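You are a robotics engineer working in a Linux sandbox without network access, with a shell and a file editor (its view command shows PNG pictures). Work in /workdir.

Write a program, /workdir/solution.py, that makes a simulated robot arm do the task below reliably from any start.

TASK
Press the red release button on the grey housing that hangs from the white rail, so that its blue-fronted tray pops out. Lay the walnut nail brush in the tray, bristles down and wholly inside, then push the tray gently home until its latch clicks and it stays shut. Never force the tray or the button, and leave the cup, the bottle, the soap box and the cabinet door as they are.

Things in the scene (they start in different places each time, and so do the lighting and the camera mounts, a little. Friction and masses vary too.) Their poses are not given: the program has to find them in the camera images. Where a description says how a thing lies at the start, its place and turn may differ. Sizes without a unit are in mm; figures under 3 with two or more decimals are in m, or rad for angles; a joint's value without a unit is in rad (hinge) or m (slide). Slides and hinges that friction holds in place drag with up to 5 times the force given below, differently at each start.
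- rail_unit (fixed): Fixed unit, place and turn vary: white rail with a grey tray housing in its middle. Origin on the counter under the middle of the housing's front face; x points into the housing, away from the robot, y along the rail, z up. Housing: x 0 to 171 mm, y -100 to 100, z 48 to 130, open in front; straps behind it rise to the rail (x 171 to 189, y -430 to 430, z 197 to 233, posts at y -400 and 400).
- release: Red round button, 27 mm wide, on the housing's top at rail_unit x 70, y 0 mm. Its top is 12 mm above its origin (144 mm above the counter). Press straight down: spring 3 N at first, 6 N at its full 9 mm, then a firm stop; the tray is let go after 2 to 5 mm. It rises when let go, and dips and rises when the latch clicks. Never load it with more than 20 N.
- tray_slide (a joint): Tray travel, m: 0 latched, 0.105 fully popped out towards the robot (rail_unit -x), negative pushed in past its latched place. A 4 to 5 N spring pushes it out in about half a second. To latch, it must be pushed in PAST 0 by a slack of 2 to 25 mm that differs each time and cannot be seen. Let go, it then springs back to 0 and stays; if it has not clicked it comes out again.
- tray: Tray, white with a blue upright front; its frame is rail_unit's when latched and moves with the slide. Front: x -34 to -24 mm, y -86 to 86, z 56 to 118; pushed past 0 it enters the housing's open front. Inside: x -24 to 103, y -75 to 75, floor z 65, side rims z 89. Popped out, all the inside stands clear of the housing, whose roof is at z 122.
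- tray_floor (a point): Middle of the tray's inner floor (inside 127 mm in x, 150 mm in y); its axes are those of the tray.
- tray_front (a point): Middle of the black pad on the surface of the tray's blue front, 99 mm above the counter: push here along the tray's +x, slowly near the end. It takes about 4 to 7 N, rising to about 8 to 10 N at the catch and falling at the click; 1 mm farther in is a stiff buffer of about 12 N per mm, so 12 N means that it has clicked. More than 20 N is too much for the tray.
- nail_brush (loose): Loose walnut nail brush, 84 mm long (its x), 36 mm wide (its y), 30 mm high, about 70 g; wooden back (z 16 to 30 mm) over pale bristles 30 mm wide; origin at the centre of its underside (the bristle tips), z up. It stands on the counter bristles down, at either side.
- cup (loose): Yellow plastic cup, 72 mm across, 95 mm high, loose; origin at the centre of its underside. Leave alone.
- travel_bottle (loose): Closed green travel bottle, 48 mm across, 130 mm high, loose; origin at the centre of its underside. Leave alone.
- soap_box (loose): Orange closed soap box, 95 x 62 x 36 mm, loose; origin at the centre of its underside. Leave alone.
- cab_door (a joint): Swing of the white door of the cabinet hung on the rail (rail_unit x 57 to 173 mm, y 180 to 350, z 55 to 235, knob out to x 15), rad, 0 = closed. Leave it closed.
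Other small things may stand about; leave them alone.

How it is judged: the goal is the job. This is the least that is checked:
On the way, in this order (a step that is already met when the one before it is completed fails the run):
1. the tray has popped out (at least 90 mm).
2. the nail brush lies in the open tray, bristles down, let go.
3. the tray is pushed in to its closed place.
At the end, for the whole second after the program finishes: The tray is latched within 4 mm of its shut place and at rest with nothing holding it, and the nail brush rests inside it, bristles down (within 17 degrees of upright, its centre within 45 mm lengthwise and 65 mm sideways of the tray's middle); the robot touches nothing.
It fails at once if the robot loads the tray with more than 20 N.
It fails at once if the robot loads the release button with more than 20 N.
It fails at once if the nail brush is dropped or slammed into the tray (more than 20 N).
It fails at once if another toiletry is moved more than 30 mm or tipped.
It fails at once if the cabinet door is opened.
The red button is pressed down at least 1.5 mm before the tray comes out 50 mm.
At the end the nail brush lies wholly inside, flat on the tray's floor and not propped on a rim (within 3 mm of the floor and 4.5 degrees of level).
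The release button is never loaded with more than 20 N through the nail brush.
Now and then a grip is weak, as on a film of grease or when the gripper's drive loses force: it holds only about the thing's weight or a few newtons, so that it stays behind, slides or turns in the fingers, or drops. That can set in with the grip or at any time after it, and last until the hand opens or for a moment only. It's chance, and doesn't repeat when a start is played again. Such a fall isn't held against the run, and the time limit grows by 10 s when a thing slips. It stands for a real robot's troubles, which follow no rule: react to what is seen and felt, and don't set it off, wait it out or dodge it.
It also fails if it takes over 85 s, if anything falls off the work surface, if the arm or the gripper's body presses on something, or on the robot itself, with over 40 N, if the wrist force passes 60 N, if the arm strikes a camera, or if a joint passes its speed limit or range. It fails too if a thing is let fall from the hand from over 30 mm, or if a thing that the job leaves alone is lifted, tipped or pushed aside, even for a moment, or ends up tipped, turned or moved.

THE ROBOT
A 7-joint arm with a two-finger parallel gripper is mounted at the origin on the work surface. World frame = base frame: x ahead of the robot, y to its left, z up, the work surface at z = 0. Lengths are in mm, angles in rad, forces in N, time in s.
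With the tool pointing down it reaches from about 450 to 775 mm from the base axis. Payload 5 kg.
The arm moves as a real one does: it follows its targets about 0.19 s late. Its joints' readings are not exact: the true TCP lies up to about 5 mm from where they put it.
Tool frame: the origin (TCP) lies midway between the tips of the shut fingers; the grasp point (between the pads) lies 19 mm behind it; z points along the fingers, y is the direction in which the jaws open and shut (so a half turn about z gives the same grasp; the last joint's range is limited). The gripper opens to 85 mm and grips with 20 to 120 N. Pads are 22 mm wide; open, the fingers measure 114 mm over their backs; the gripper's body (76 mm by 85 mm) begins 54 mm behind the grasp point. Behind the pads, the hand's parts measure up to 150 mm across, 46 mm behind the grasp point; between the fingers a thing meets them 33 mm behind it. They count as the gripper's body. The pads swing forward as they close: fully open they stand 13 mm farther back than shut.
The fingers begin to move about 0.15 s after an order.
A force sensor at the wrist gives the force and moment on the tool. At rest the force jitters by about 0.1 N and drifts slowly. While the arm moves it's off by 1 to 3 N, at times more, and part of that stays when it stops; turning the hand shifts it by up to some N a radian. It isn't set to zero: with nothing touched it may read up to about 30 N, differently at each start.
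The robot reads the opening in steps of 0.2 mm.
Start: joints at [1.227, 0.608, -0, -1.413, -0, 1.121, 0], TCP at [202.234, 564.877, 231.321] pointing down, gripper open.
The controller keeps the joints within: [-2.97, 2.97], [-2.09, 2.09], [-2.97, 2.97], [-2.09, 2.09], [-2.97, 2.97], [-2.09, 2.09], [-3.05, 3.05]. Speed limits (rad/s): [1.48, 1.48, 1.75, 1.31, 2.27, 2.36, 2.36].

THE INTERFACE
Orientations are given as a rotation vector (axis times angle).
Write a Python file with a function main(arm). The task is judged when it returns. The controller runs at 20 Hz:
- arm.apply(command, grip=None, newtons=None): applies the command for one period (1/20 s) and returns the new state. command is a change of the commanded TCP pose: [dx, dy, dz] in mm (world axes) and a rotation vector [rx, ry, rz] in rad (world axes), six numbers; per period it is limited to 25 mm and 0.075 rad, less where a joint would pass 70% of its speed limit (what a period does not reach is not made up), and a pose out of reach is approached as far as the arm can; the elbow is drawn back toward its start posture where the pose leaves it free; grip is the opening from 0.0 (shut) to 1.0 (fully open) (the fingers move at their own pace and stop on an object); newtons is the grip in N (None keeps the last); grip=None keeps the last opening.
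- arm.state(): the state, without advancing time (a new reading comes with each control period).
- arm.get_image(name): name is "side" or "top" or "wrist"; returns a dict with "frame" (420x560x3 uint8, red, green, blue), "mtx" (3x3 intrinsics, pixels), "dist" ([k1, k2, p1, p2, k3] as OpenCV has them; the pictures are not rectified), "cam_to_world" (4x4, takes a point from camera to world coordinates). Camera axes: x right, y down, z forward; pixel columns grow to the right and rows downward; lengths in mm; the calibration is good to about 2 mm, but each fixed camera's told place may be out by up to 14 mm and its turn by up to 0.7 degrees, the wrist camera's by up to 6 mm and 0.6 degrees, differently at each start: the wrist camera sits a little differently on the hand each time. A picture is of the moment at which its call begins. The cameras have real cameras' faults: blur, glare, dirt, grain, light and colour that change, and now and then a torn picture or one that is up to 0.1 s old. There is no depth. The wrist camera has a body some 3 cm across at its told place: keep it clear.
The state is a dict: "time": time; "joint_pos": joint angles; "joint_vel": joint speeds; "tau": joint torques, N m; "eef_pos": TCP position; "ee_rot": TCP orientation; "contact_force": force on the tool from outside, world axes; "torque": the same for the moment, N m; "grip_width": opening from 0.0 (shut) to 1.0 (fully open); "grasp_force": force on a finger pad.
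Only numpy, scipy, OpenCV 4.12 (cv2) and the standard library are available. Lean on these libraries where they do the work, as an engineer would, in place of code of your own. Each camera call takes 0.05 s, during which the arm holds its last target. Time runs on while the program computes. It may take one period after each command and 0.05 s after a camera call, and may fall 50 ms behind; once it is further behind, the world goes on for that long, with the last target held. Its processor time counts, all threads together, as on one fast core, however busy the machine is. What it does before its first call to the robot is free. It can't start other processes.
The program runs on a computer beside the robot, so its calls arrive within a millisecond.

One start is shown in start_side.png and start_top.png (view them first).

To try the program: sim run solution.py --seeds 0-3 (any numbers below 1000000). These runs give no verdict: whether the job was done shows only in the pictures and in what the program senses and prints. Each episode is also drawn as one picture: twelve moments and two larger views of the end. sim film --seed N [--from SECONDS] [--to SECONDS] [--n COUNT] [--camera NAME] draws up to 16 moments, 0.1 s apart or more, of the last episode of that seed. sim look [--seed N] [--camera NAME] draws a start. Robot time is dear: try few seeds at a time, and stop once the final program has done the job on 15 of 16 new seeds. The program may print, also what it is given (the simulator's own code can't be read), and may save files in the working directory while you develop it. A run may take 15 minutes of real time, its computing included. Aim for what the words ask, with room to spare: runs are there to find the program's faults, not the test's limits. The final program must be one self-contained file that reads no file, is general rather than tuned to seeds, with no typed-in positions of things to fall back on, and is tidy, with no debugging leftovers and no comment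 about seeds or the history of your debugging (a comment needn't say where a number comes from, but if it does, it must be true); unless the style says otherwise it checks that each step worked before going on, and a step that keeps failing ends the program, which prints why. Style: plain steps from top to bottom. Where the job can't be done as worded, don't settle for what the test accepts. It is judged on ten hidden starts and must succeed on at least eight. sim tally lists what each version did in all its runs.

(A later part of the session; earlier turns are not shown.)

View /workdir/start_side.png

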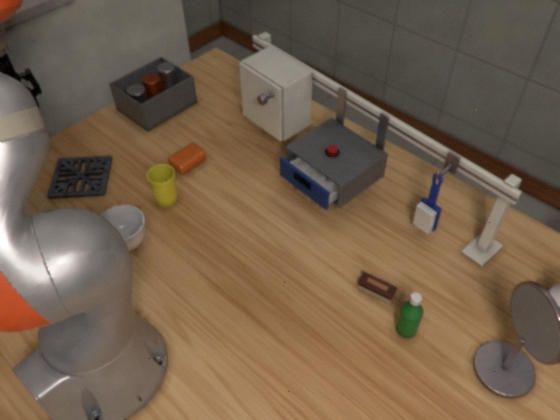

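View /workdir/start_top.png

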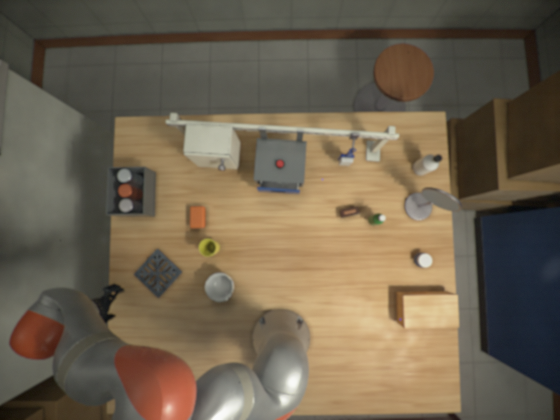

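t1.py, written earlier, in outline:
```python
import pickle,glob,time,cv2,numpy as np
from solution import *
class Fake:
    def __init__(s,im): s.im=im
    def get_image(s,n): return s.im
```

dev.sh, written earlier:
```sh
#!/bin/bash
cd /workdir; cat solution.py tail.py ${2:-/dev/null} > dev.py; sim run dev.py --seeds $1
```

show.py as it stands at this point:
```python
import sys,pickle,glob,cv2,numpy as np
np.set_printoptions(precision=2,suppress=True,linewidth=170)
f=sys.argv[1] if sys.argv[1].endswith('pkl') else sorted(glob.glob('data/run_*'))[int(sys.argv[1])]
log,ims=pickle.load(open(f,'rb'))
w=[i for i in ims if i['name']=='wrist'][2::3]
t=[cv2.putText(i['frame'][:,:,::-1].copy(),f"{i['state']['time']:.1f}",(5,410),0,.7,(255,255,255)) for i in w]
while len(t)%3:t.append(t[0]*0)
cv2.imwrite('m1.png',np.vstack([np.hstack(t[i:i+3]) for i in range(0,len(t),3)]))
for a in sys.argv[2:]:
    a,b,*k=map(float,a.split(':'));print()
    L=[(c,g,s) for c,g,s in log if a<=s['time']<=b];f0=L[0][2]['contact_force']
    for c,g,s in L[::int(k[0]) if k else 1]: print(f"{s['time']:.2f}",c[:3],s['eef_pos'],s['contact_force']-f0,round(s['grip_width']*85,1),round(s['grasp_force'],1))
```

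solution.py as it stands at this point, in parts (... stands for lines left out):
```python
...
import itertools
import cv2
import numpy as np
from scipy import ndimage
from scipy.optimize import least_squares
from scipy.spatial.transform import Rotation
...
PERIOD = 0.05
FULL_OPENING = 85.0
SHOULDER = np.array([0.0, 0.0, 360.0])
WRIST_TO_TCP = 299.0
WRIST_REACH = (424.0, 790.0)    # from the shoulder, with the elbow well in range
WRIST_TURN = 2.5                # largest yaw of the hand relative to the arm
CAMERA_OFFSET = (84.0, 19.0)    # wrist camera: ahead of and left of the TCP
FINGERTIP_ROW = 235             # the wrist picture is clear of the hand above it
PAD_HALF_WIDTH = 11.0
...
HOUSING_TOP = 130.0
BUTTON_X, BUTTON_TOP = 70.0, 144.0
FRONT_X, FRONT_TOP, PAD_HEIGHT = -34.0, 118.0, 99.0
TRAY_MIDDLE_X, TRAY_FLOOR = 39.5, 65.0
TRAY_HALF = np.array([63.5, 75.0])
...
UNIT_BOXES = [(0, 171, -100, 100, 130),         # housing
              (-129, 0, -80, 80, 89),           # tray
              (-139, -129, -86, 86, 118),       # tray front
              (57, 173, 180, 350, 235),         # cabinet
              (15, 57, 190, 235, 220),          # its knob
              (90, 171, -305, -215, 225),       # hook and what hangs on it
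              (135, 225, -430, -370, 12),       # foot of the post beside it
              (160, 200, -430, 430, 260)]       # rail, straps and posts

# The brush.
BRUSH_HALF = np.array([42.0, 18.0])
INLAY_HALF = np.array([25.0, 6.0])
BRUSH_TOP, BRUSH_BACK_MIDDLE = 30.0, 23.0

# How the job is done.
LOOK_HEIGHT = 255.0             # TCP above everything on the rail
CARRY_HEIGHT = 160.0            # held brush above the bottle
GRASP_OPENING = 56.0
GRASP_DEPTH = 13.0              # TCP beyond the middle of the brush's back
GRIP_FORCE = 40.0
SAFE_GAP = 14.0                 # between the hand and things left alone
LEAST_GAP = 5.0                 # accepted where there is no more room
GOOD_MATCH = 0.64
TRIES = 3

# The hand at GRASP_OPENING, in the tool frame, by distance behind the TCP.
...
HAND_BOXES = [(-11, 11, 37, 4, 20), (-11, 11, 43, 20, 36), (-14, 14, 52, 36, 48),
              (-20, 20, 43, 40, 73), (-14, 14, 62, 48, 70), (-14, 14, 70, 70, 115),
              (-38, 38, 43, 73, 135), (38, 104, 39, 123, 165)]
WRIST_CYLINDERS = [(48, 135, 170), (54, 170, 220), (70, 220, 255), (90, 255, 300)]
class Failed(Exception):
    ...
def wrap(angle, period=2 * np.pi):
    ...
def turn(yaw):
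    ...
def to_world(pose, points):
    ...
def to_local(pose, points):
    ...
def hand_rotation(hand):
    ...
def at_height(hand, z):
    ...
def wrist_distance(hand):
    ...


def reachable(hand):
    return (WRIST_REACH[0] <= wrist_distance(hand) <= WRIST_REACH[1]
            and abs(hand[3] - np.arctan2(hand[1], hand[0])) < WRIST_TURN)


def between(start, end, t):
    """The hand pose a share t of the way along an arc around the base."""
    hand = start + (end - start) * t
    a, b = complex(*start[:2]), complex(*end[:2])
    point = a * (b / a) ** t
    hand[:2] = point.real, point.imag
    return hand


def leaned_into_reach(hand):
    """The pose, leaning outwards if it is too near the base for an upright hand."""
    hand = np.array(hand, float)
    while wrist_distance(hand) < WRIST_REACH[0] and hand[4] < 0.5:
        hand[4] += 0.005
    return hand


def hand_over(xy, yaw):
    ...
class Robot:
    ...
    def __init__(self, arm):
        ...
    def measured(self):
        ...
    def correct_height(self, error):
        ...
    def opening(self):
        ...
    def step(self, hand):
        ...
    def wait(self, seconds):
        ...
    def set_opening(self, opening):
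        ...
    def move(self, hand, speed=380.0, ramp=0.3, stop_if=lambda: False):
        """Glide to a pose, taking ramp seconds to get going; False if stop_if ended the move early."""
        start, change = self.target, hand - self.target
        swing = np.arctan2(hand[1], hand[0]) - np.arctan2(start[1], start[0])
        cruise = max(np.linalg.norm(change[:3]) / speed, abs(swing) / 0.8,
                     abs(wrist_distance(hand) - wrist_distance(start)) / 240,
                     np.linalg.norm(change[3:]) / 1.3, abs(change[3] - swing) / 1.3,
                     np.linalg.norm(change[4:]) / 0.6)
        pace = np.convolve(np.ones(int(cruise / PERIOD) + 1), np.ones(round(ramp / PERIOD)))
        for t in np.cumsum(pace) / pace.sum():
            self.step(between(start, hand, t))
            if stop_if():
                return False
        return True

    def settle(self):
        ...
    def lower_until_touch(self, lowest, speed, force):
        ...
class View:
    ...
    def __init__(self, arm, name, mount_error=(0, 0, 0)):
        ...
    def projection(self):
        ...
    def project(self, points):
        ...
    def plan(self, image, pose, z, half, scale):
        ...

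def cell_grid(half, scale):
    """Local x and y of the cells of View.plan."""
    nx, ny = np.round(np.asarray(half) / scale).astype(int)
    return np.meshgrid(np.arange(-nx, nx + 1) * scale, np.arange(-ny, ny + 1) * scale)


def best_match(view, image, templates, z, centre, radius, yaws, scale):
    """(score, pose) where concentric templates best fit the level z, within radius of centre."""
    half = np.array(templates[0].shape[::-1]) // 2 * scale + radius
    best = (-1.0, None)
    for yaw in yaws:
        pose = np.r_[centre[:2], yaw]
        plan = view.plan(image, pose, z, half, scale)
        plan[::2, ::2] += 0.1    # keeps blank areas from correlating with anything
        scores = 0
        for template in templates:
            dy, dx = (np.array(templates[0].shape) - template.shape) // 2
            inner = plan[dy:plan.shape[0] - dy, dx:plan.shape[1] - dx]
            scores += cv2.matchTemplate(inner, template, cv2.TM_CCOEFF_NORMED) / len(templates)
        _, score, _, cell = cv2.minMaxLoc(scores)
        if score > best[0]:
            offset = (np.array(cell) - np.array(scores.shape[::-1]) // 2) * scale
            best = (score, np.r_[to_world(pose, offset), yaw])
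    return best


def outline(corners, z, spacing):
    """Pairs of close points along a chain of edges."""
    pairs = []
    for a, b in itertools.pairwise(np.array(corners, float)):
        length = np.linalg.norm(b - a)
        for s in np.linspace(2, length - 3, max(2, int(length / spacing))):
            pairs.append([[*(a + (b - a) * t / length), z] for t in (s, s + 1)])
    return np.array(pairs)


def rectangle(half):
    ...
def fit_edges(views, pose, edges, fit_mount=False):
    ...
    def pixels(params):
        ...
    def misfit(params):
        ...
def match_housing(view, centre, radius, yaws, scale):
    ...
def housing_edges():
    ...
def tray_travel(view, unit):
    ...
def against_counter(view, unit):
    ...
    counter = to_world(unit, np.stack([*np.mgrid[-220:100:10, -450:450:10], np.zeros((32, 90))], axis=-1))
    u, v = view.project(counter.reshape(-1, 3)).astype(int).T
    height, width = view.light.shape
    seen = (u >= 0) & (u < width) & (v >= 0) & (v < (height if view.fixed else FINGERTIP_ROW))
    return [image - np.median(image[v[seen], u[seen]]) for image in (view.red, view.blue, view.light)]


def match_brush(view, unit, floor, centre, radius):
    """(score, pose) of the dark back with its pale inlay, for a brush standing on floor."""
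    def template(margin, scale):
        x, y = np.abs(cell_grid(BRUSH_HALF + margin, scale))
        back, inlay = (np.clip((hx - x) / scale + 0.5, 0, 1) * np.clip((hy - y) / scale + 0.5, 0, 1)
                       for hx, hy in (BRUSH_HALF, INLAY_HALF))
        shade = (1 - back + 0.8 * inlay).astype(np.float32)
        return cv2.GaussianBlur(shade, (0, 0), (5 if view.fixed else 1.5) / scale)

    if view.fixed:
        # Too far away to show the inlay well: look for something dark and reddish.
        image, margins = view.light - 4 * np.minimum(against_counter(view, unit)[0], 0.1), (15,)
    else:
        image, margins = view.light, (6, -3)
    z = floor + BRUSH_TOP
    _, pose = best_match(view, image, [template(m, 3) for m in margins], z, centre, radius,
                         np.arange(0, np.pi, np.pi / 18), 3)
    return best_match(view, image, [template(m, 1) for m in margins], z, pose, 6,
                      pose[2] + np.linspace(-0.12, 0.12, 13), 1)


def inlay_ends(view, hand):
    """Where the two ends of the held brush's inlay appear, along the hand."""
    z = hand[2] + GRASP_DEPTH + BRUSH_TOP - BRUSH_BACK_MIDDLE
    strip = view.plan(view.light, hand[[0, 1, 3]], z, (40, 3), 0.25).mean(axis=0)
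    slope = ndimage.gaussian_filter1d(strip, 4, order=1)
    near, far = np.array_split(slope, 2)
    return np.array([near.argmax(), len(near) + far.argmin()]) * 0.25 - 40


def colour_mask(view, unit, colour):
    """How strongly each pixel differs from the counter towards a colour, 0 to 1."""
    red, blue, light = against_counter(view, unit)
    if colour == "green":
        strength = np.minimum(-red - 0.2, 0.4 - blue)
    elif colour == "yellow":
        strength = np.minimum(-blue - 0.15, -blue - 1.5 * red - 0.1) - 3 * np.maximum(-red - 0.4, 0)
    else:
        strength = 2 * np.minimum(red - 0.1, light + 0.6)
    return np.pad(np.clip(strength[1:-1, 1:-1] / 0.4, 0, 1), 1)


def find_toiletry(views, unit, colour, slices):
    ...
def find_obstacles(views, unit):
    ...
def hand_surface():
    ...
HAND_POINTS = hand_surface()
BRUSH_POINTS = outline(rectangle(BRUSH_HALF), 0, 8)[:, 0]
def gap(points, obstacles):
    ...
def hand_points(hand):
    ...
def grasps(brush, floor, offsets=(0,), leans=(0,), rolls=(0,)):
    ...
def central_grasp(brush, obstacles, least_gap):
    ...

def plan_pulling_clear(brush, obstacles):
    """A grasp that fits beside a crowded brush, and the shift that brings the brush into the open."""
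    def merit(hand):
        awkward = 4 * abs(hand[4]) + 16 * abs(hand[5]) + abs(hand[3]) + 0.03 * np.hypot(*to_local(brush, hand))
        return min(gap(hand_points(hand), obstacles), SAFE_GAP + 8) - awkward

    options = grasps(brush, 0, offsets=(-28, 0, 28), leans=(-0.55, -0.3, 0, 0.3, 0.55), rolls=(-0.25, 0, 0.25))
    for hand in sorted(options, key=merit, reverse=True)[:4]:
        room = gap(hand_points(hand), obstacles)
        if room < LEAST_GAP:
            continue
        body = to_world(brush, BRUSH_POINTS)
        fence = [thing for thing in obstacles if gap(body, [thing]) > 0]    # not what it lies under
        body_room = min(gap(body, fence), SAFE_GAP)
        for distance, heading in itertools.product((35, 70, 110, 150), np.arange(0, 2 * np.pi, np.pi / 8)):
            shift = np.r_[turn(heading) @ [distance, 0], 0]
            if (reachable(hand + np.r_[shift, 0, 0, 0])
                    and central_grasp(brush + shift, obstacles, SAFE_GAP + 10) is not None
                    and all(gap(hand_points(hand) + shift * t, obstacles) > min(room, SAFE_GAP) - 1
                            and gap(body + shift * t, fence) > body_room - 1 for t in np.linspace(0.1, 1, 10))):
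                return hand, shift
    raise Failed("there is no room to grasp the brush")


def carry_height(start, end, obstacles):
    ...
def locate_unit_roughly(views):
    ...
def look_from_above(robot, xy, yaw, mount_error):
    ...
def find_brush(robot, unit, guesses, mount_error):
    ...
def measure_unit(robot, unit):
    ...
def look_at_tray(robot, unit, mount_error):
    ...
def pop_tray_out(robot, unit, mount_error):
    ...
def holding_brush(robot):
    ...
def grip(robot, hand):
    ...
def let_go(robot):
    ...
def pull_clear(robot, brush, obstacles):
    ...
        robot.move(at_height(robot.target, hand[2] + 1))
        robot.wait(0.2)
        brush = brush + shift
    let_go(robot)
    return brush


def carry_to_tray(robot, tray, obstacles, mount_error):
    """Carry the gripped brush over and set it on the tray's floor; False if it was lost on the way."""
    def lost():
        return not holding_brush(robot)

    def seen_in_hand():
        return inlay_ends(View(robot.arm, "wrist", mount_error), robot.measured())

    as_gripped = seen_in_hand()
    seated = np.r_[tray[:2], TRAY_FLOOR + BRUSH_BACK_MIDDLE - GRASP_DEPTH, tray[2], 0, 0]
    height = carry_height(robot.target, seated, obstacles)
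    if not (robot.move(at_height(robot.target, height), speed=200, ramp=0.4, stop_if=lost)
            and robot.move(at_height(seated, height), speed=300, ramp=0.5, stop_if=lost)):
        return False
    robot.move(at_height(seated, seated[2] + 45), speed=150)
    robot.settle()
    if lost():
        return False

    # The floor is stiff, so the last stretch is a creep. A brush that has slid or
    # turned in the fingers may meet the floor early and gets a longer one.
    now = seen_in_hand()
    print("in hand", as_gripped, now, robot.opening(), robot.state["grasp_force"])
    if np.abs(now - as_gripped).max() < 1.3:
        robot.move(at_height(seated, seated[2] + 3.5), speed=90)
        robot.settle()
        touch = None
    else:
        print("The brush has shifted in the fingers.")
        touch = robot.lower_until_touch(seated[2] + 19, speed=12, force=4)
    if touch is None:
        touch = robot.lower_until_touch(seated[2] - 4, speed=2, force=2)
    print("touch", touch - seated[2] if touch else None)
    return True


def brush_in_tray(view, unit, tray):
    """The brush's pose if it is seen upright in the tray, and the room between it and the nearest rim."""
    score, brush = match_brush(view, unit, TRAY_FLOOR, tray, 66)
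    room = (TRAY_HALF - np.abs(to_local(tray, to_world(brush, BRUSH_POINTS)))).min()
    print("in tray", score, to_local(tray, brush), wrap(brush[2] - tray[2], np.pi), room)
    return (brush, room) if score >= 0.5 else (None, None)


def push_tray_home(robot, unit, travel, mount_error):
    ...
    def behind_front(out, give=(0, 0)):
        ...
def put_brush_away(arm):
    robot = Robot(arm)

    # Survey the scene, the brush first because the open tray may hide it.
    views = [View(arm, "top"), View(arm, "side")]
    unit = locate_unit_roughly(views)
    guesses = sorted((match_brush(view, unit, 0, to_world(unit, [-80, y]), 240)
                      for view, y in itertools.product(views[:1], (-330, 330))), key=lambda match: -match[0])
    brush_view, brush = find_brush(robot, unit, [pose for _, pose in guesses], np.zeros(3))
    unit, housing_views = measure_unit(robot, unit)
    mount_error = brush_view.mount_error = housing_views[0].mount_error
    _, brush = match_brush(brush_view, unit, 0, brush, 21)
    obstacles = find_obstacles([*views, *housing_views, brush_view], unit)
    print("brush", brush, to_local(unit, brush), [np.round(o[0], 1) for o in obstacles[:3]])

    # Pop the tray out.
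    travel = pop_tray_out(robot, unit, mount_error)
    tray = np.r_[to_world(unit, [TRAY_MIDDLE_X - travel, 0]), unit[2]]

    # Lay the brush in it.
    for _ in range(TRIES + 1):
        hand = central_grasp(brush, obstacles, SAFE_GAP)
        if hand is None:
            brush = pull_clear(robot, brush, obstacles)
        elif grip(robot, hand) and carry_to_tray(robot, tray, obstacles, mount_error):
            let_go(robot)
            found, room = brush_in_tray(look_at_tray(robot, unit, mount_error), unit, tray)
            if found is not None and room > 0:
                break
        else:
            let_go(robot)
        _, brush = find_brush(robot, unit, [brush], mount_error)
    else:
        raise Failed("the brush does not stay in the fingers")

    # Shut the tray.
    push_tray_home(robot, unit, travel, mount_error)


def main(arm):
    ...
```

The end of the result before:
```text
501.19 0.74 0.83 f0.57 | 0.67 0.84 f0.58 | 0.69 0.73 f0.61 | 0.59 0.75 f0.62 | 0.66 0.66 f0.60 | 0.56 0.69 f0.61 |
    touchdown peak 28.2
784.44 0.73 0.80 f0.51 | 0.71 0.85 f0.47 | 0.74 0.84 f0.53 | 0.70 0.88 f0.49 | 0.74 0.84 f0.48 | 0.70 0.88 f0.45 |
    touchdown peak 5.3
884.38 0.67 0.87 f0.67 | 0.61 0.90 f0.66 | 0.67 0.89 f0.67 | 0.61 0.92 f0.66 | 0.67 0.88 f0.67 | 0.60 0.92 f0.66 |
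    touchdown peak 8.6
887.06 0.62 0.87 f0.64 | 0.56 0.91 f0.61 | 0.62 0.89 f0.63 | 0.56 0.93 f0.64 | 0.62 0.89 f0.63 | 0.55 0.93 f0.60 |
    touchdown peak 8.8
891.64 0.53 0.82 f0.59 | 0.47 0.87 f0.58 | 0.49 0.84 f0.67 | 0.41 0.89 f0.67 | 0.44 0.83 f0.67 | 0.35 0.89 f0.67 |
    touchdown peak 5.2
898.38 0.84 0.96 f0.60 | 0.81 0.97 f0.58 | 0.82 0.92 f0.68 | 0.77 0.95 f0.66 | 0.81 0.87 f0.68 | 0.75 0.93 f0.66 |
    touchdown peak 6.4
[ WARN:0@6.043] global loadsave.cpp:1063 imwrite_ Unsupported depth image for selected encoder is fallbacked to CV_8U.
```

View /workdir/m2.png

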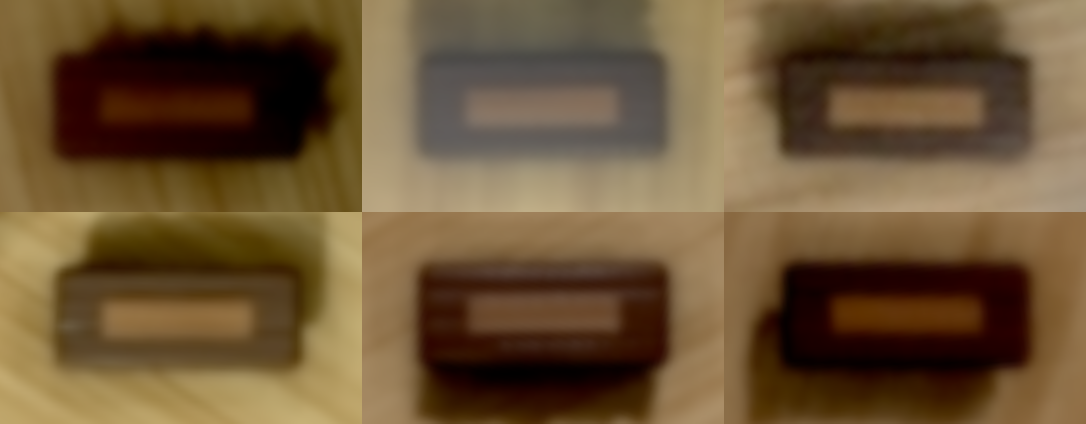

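```bash
cd /workdir; cat > t4.py <<'E'
from t1 import *
def tm(margin,scale,blur=1.5,w=.8):
    x, y = np.abs(cell_grid(BRUSH_HALF + margin, scale))
    back, inlay = (np.clip((hx - x) / scale + 0.5, 0, 1) * np.clip((hy - y) / scale + 0.5, 0, 1) for hx, hy in (BRUSH_HALF, (25.5,6.3)))
    return cv2.GaussianBlur((1 - back + w * inlay).astype(np.float32), (0, 0), blur / scale) if margin>0 else cv2.GaussianBlur(inlay.astype(np.float32), (0, 0), blur / scale)
res=[];tiles=[]
for f in sorted(glob.glob('data/run_*')):
    log,ims=pickle.load(open(f,'rb'))
    W=[V(i) for i in ims if i['name']=='wrist' and i['state']['eef_pos'][2]>240][2::3]
    for v in W:
      c=v.to_world[:2,3]
      for dx,dy in itertools.product((-130,0,130),(-260,-130,0,130,260)):
        ms=(6,-3,-3)
        _,p=best_match(v,v.light,[tm(m,3) for m in ms],30,c+[dx,dy],66,np.arange(0,np.pi,np.pi/18),3)
        s,p=best_match(v,v.light,[tm(m,1) for m in ms],30,p,6,p[2]+np.linspace(-.12,.12,13),1)
        if s<.55: continue
        x,y=cell_grid((40,16),1);P=v.plan(v.light,p,30,(40,16),1);w=v.plan(v.red-v.blue,p,30,(40,16),1)
        I=(abs(x)<23)&(abs(y)<4)
        sides=[P[I].mean()-P[m].mean() for m in ((x>30)&(abs(y)<4),(x<-30)&(abs(y)<4),(y>10)&(abs(x)<23),(y<-10)&(abs(x)<23))]
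        res.append((s,min(sides)/max(sides),w[I].mean(),(v.plan(v.rgb,p,30,(60,35),1)[:,:,::-1]**.7*5.2).astype(np.uint8)))
res.sort(key=lambda r:-r[0])
for s,e,w,t in res[:130]:
    t=cv2.resize(t,(180,105));cv2.putText(t,f'{s:.2f} {e:.2f} {w:.2f}',(0,12),0,.5,(0,255,0));tiles.append(t)
while len(tiles)%10:tiles.append(tiles[0]*0)
cv2.imwrite('m2.png',np.vstack([np.hstack(tiles[i:i+10]) for i in range(0,len(tiles),10)]))
E
python3 t4.py
```

View /workdir/m2.png

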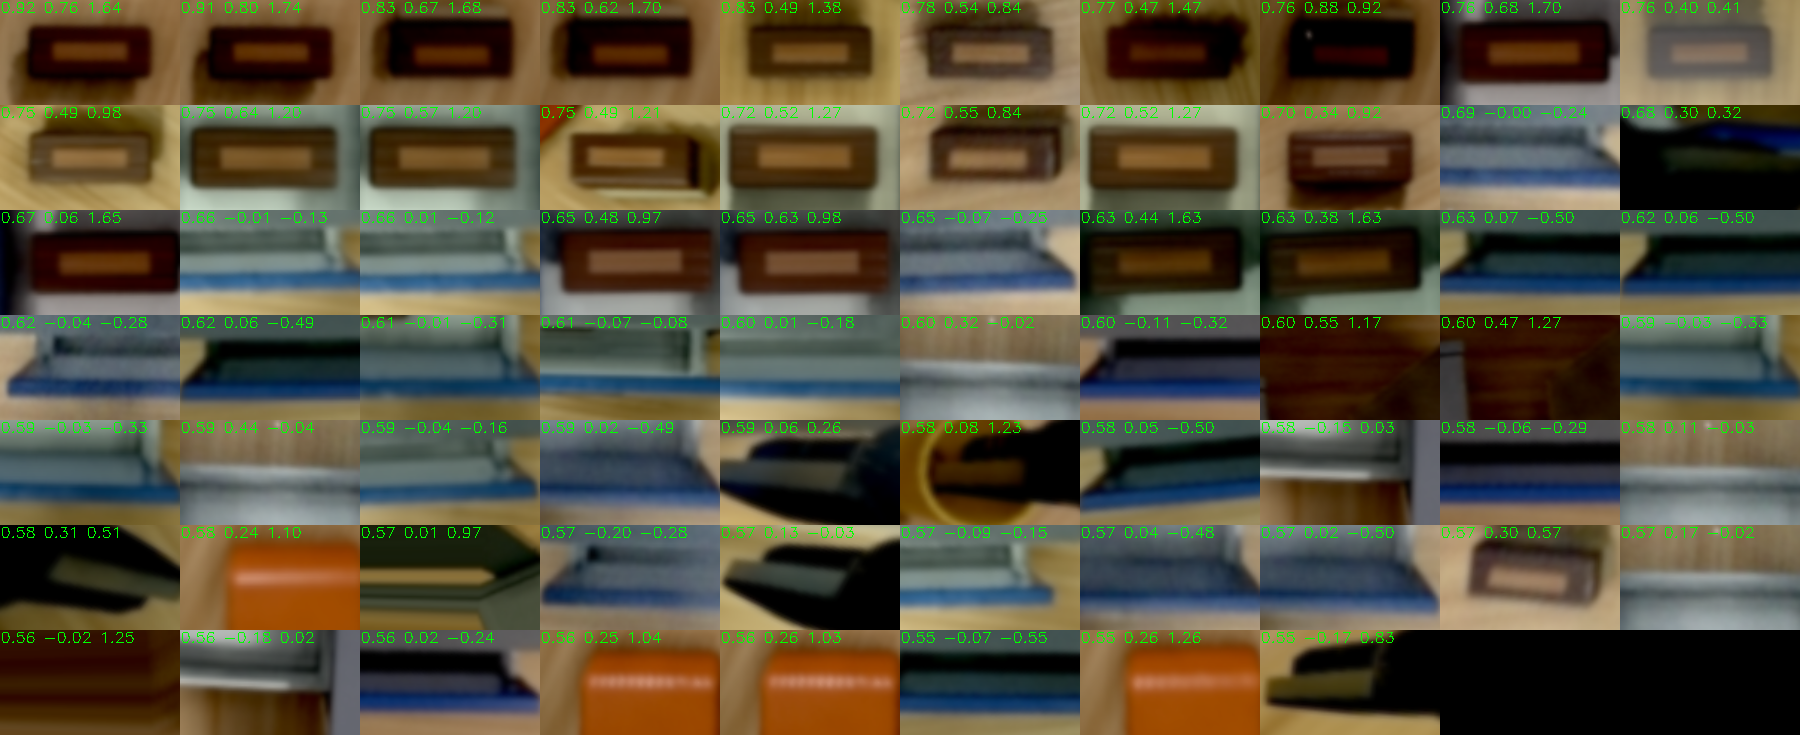

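```bash
cd /workdir; python3 - <<'E'
s=open('/workdir/solution.py').read()
def rep(a,b,n=1):
    global s
    assert a in s,a
    s=s.replace(a,b)
def sub(a,b,new):
    global s
    i=s.index(a);j=s.index(b,i);s=s[:i]+new+s[j:]
sub('def between','def leaned_into','''def between(start, end, t):
    """The hand pose a share t of the way along a line that bends to keep off the base."""
    hand = start + (end - start) * t
    hand[:2] *= max(1, min(np.hypot(*start[:2]), np.hypot(*end[:2])) / np.hypot(*hand[:2]))
    return hand


''')
rep("abs(swing) / 0.8","abs(swing) / 0.72")
sub('def best_match','def outline','''def best_match(view, image, templates, z, centre, radius, yaws, scale, penalty=None):
    """(score, pose) where concentric templates best fit the level z, within radius of centre.

    The score is the templates' mean correlation, less the penalty image at their middle.
    """
    best = (-1.0, None)
    for yaw in yaws:
        pose = np.r_[centre[:2], yaw]
        scores = 0 if penalty is None else -view.plan(penalty, pose, z, (radius, radius), scale)
        for template in templates:
            half = (np.array(template.shape[::-1]) // 2 + round(radius / scale)) * scale
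            plan = view.plan(image, pose, z, half, scale)
            plan[::2, ::2] += 0.1    # keeps blank areas from correlating with anything
            scores += cv2.matchTemplate(plan, template, cv2.TM_CCOEFF_NORMED) / len(templates)
        _, score, _, cell = cv2.minMaxLoc(scores)
        if score > best[0]:
            offset = (np.array(cell) - np.array(scores.shape[::-1]) // 2) * scale
            best = (score, np.r_[to_world(pose, offset), yaw])
    return best


''')
sub('def match_brush','def colour_mask','''def match_brush(view, unit, floor, centre, radius):
    """(score, pose) of the dark back with its pale inlay, for a brush standing on floor."""
    def template(margin, scale):
        x, y = np.abs(cell_grid(BRUSH_HALF + margin, scale))
        back, inlay = (np.clip((hx - x) / scale + 0.5, 0, 1) * np.clip((hy - y) / scale + 0.5, 0, 1)
                       for hx, hy in (BRUSH_HALF, INLAY_HALF))
        shade = (1 - back + 0.8 * inlay).astype(np.float32)
        return cv2.GaussianBlur(shade, (0, 0), (5 if view.fixed else 1.5) / scale)

    if view.fixed:
        # Too far away to show the inlay well: look for something dark and reddish.
        image, margins = view.light - 4 * np.minimum(against_counter(view, unit)[0], 0.1), (15,)
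    else:
        # Shadows blur the outline, so the inlay counts for more.
        image, margins = view.light, (6, -3, -6)
    not_wood = np.clip(0.3 - cv2.blur(view.red - view.blue, (5, 5)), 0, 0.3)
    z = floor + BRUSH_TOP
    _, pose = best_match(view, image, [template(m, 3) for m in margins], z, centre, radius,
                         np.arange(0, np.pi, np.pi / 18), 3, not_wood)
    return best_match(view, image, [template(m, 1) for m in margins], z, pose, 6,
                      pose[2] + np.linspace(-0.12, 0.12, 13), 1, not_wood)


''')
rep("INLAY_HALF = np.array([25.0, 6.0])","INLAY_HALF = np.array([25.5, 6.3])")
rep("GRIP_FORCE = 40.0","GRIP_FORCE = 30.0")
sub('def carry_to_tray','def brush_in_tray','''def carry_to_tray(robot, tray, obstacles):
    """Carry the gripped brush over and set it on the tray's floor; False if it was lost on the way."""
    def lost():
        return not holding_brush(robot)

    seated = np.r_[tray[:2], TRAY_FLOOR + BRUSH_BACK_MIDDLE - GRASP_DEPTH, tray[2], 0, 0]
    height = carry_height(robot.target, seated, obstacles)
    print("carry", height)
    if not (robot.move(at_height(robot.target, height), speed=200, ramp=0.4, stop_if=lost)
            and robot.move(at_height(seated, height), speed=300, ramp=0.5, stop_if=lost)
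            and robot.move(at_height(seated, seated[2] + 38), speed=150, stop_if=lost)):
        return False
    robot.settle()
    View(robot.arm, "wrist")

    # A brush that has turned in the fingers meets the floor early but gives way.
    # One that has slid down meets it squarely, and the floor is stiff, so creep.
    touch = robot.lower_until_touch(seated[2] + 14, speed=15, force=3)
    if touch is None:
        touch = robot.lower_until_touch(seated[2] - 4, speed=2.5, force=2)
    print("touch", touch - seated[2] if touch else None, robot.opening(), robot.state["grasp_force"])
    return True


''')
rep("carry_to_tray(robot, tray, obstacles, mount_error):","carry_to_tray(robot, tray, obstacles):")
rep('''        for distance, heading in itertools.product((35, 70, 110, 150), np.arange(0, 2 * np.pi, np.pi / 8)):
            shift = np.r_[turn(heading) @ [distance, 0], 0]
''','''        for shift in sorted(shifts, key=effort):
''')
rep('''    options = grasps(brush, 0, offsets''','''    def effort(shift):
        # Other things may stand at the counter's sides and around the base.
        x, y = (brush + shift)[:2]
        return np.hypot(*shift[:2]) + 2 * max(0, abs(y) - abs(brush[1])) + 3 * max(0, 490 - np.hypot(x, y))

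    shifts = [np.r_[turn(heading) @ [distance, 0], 0]
              for distance in (35, 60, 90, 120, 150) for heading in np.arange(0, 2 * np.pi, np.pi / 8)]
    options = grasps(brush, 0, offsets''')
open('/workdir/solution.py','w').write(s)
E
python3 t1.py | grep -E "^\('wrist|^data"; ./dev.sh 8,15,34,43
```

```text
data/survey_1799219802.835.pkl
('wrist', 'mid') 0.8379230499267578 [523.3   57.94  -0.1 ] 0.01848492700000004
('wrist', 'start') 0.5776578187942505 [674.   185.69   2.79] 0.2498778530000001
('wrist', 'left') 0.6031209230422974 [ 470.49 -380.64    2.99] 0.2567445250000002
('wrist', 'mid') 0.8493586778640747 [ 463.43 -374.42    3.05] 0.25785171500000015
('wrist', 'right') 0.8141880035400391 [ 460.08 -366.96   -0.04] 0.2705454970000001
data/survey_1799219815.092.pkl
('wrist', 'mid') 0.7407844662666321 [626.37  -3.38   0.1 ] 0.015873226000000074
('wrist', 'start') 0.7564016580581665 [478.23 399.41   2.73] 0.2432217379999999
('wrist', 'left') 0.8820376396179199 [472.07 402.78   2.73] 0.26598468600000036
('wrist', 'mid') 0.8049386739730835 [471.62 398.84   2.71] 0.26033080299999956
('wrist', 'right') 0.6149094700813293 [468.61 398.87   2.71] 0.24957749200000023
data/survey_1799219827.750.pkl
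('wrist', 'mid') 0.7496719360351562 [ 564.26 -113.36   -0.05] 0.015341966000000262
('wrist', 'start') 0.6553835868835449 [491.9   66.22   1.9 ] 0.24787702300000003
('wrist', 'left') 0.8981646299362183 [431.46 313.83   0.21] 0.2573129079999994
('wrist', 'mid') 0.6420738697052002 [425.31 313.71   0.25] 0.2797114830000007
('wrist', 'right') 0.5298980474472046 [ 315.61 -155.96    2.44] 0.26887389599999967
data/survey_1799219839.966.pkl
('wrist', 'mid') 0.8153805136680603 [570.26  45.19  -0.1 ] 0.014028695000000369
('wrist', 'start') 0.5582368969917297 [465.99 151.26   1.87] 0.2220114629999994
('wrist', 'left') 0.5779340267181396 [ 389.4  -192.76    1.26] 0.252960957
('wrist', 'mid') 0.7664839029312134 [ 553.41 -311.5     0.99] 0.2753052069999997
('wrist', 'right') 0.8125057220458984 [ 546.24 -311.86    1.03] 0.254084765
seed 8: ran (43.03 s, 0.42 s of it while the program computed)
  peaks (forces smoothed over 0.04 s; joint_speed as a share of its limit): {'wrist_N': 12.87, 'joint_speed': 0.67}
  printed:
    [2.4] brush 0.88 [471.57 402.19   2.73]
    [6.2] unit [627.34  -2.39   0.09] 0.9 [ 1.83 -2.19  1.59]
    [6.4] brush [474.39 401.16   2.73] [-117.9   415.15] [array([ 485.9, -424. ,    0. ]), array([399.9, 297.3,   0. ]), array([ 425.9, -251.5,    0. ])]
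    [9.2] button 146.47
    [12.7] travel 104.5
    [17.1] grip 35.28 30.69
    [17.1] carry 160.0
    [29.0] touch -0.01 35.28 30.57
    [30.6] in tray 0.84 [-1.98 -1.26] 0.01 19.38
    [39.5] pushed -13.65 11.61 [-0.27  0.8 ] [-11.61  -0.08   4.17]
    [41.7] travel 0.0
    [41.7] Done: the brush lies in the tray and the tray is latched.
    data/run_1799221126.48.pkl
seed 15: ran (52.73 s, 0.62 s of it while the program computed)
  peaks (forces smoothed over 0.04 s; joint_speed as a share of its limit): {'wrist_N': 12.72, 'joint_speed': 0.69}
  printed:
    [2.8] brush 0.85 [447.95 207.79   1.55]
    [5.9] unit [567.17  81.67  -0.13] 0.88 [ 6.79 -1.82  3.09]
    [6.2] brush [450.95 202.79   1.57] [-131.    104.96] [array([471.5, 366.6,   0. ]), array([ 483. , -397.5,    0. ]), array([ 422.4, -283.6,    0. ])]
    [8.9] button 146.34
    [11.5] travel 106.5
    [11.6] pull [450.95 226.95  10.58  -1.57  -0.3    0.  ] [-83.15  34.44   0.  ] 27.5
    [16.2] grip 35.28 30.85
    [21.9] brush 0.84 [366.83 236.21   1.59]
    [26.8] grip 35.28 28.79
    [26.8] carry 160.0
    [38.4] touch 0.7 35.28 30.34
    [40.1] in tray 0.92 [ 0.98 -1.02] -0.02 20.18
    [49.2] pushed -14.69 11.15 [-1.27  0.73] [-11.15  -0.4    4.39]
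    [51.4] travel 2.5
    [51.4] Done: the brush lies in the tray and the tray is latched.
    data/run_1799221135.05.pkl
seed 34: ran (13.03 s, 0.48 s of it while the program computed)
  peaks (forces smoothed over 0.04 s; joint_speed as a share of its limit): {'wrist_N': 4.66, 'joint_speed': 0.61}
  printed:
    [2.8] brush 0.77 [532.71 258.74   1.36]
    [6.2] unit [558.68  71.41   0.05] 0.85 [ 2.45 -3.82  0.63]
    [6.3] brush [536.65 258.03   1.38] [-11.74 187.55] [array([ 485.5, -401.3,    0. ]), array([408.7, 285.5,   0. ]), array([ 417.4, -254.8,    0. ])]
    [9.1] button 146.3
    [11.7] travel 105.5
    [11.7] Stopped: there is no room to grasp the brush.
    data/run_1799221105.61.pkl
seed 43: stopped at 14.47 s: the force at the wrist passed 60 N (14.47 s, 0.56 s of it while the program computed)
  peaks (forces smoothed over 0.04 s; joint_speed as a share of its limit): {'wrist_N': 83.66, 'joint_speed': 0.7}
  printed:
    [2.7] brush 0.71 [570.6  288.23   1.63]
    [6.3] unit [572.66 -55.65   0.11] 0.91 [-0.09  4.22  3.96]
    [6.5] brush [565.54 286.29   1.63] [ 29.02 340.78] [array([396.7, 266.6,   0. ]), array([ 479.9, -403.4,    0. ]), array([ 441.4, -268.7,    0. ])]
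    [9.2] button 146.32
    [11.8] travel 104.0
    [11.9] pull [567.47 307.86  14.25  -1.51  -0.55   0.25] [-63.64  63.64   0.  ] 6.91
    data/run_1799221108.09.pkl
seed 8 drawn, picture: /workdir/pics/film_15_8.png
seed 15 drawn, picture: /workdir/pics/film_15_15.png
seed 34 drawn, picture: /workdir/pics/film_15_34.png
seed 43 drawn, picture: /workdir/pics/film_15_43.png
4 run
```

```bash
cd /workdir; sim film --seed 43 --from 12.5 --to 14.5 --n 8; python3 show.py data/run_1799221108.09.pkl 13.6:14.6
```

View /workdir/pics/film_15_43.png

```text
picture: /workdir/pics/part_0_43.png

13.61 [ 2.67 10.93  0.  ] [539.48 190.22 256.62] [0. 0. 0.] 55.9 0.0
13.66 [ 2.67 10.93  0.  ] [542.28 201.06 256.68] [-0.31 -1.64  0.55] 55.9 0.0
13.71 [ 2.67 10.93  0.  ] [545.11 211.93 256.76] [ 0.09 -0.03  0.76] 55.9 0.0
13.76 [ 2.67 10.93  0.  ] [547.9  222.75 256.86] [0.46 0.43 0.03] 55.9 0.0
13.81 [2.23 9.11 0.  ] [550.63 233.34 256.96] [ 0.62  0.57 -0.62] 55.9 0.0
13.86 [1.78 7.28 0.  ] [553.23 243.54 257.05] [ 1.29  0.73 -0.11] 55.9 0.0
13.91 [1.34 5.46 0.  ] [555.62 253.22 257.14] [ 0.83  0.62 -0.39] 55.9 0.0
13.96 [0.89 3.64 0.  ] [557.72 262.04 257.17] [ 0.89  1.11 -0.42] 55.9 0.0
14.01 [0.45 1.82 0.  ] [559.41 269.68 257.15] [ 1.08  1.58 -1.4 ] 55.9 0.0
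14.06 [ 0.    0.   -2.34] [560.69 275.84 257.11] [ 0.99  1.33 -0.43] 55.9 0.0
14.11 [ 0.    0.   -4.68] [561.55 280.42 256.83] [0.78 1.73 0.67] 55.9 0.0
14.16 [ 0.    0.   -7.03] [562.09 283.4  255.83] [0.5  1.1  0.66] 55.9 0.0
14.21 [ 0.    0.   -9.37] [562.44 285.22 253.57] [-0.12  1.42  1.84] 55.9 0.0
14.26 [  0.     0.   -11.71] [562.66 286.32 249.45] [0.35 0.78 1.87] 55.9 0.0
14.31 [  0.     0.   -14.05] [562.82 286.94 243.34] [-0.01 -0.22  1.31] 55.9 0.0
14.36 [  0.     0.   -14.05] [562.93 287.34 235.1 ] [-0.36 -0.14  1.22] 55.9 0.0
14.41 [  0.     0.   -14.05] [563.07 287.65 224.92] [ 0.35 -0.28  1.52] 55.9 0.0
14.46 [  0.     0.   -14.05] [563.2  287.65 213.47] [-15.44  -0.54 101.18] 56.1 48.8
```

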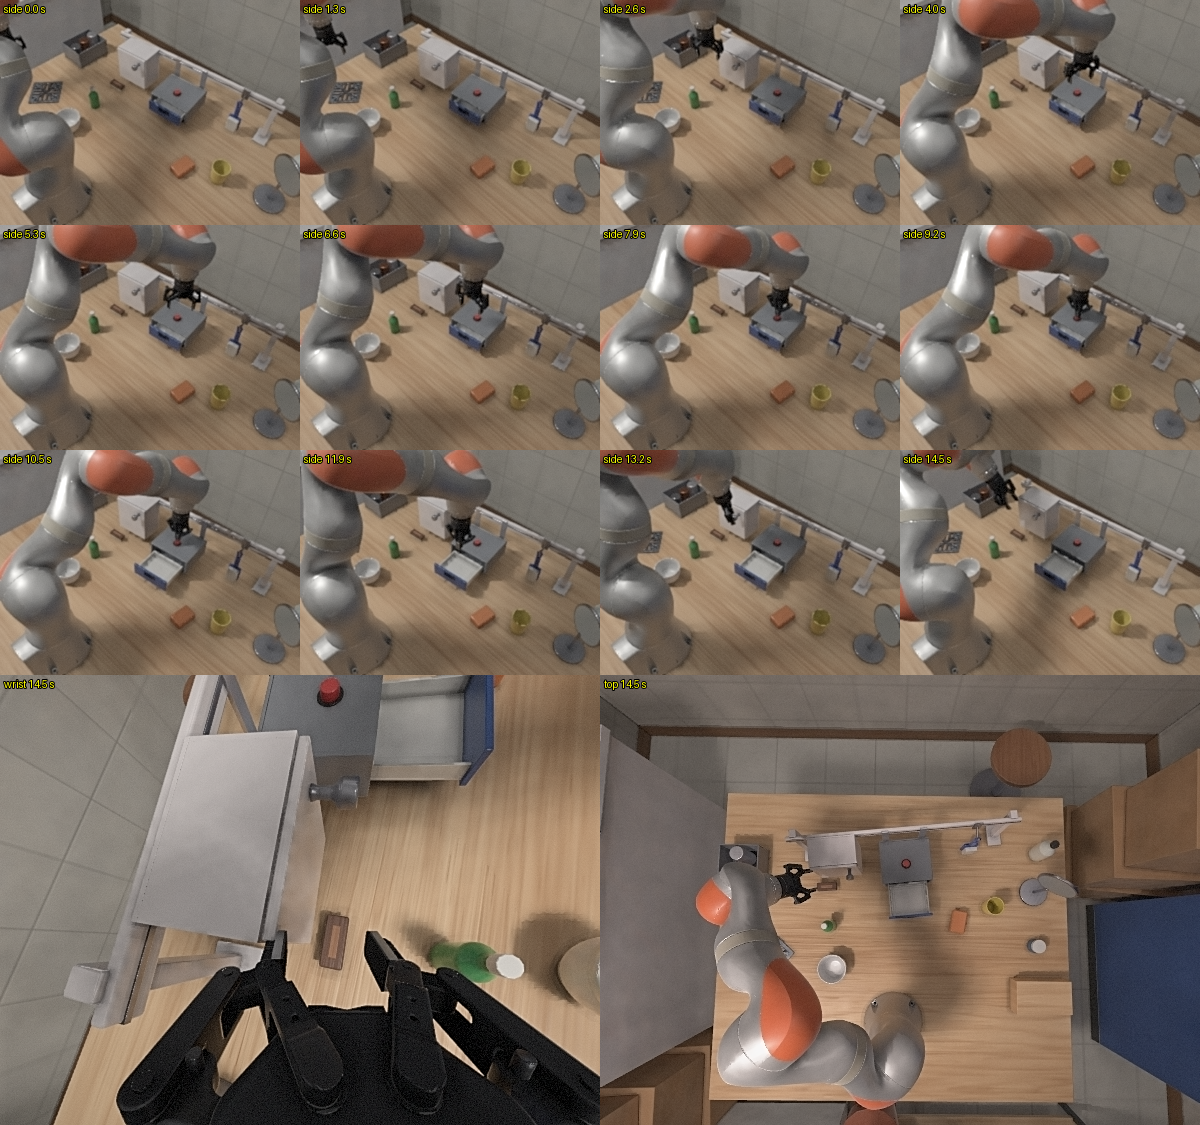

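```bash
cd /workdir; cat > replay.py <<'E'
from t1 import *
import solution
def load(f):
    log,ims=pickle.load(open(f,'rb'))
    views=[View(type('A',(),{'it':iter(ims[k:k+3]),'get_image':lambda s,n:next(s.it)})(),ims[k]['name']) for k in range(0,len(ims)-2,3)]
    fixed=views[:2];unit=locate_unit_roughly(fixed);W=views[2:]
    k=next(i for i,v in enumerate(W) if np.hypot(*(v.to_world[:2,3]-to_world(unit,[60,0])))<40)
    H=W[k:k+2];_,unit=match_housing(H[1],to_world(unit,[70,0]),60,unit[2]+np.linspace(-.1,.1,11),2)
    unit,_=fit_edges(H,unit,housing_edges(),True)
    for v in W:v.mount_error=H[0].mount_error
    bv=W[k-1];_,brush=match_brush(bv,unit,0,bv.to_world[:2,3],120)
    return fixed,H,bv,W,unit,brush
if __name__=='__main__':
    rows=[]
    for f in ['data/run_1799221105.61.pkl','data/run_1799221108.09.pkl']:
        fixed,H,bv,W,unit,brush=load(f)
        for z in (180,190,200):
            rows.append(np.hstack([cv2.resize(v.plan(v.rgb,np.r_[to_world(unit,[30,210]),unit[2]],z,(50,50),.5)[:,:,::-1]**.7*5.2,None,fx=1,fy=1) for v in (bv,H[1],W[3])]))
    im=np.hstack([np.vstack(rows[:3]),np.vstack(rows[3:])]).astype(np.uint8)
    im[100::201]=(0,255,0);im[:,100::201]=(0,255,0);cv2.imwrite('m2.png',im)
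E
python3 replay.py
```

View /workdir/m2.png

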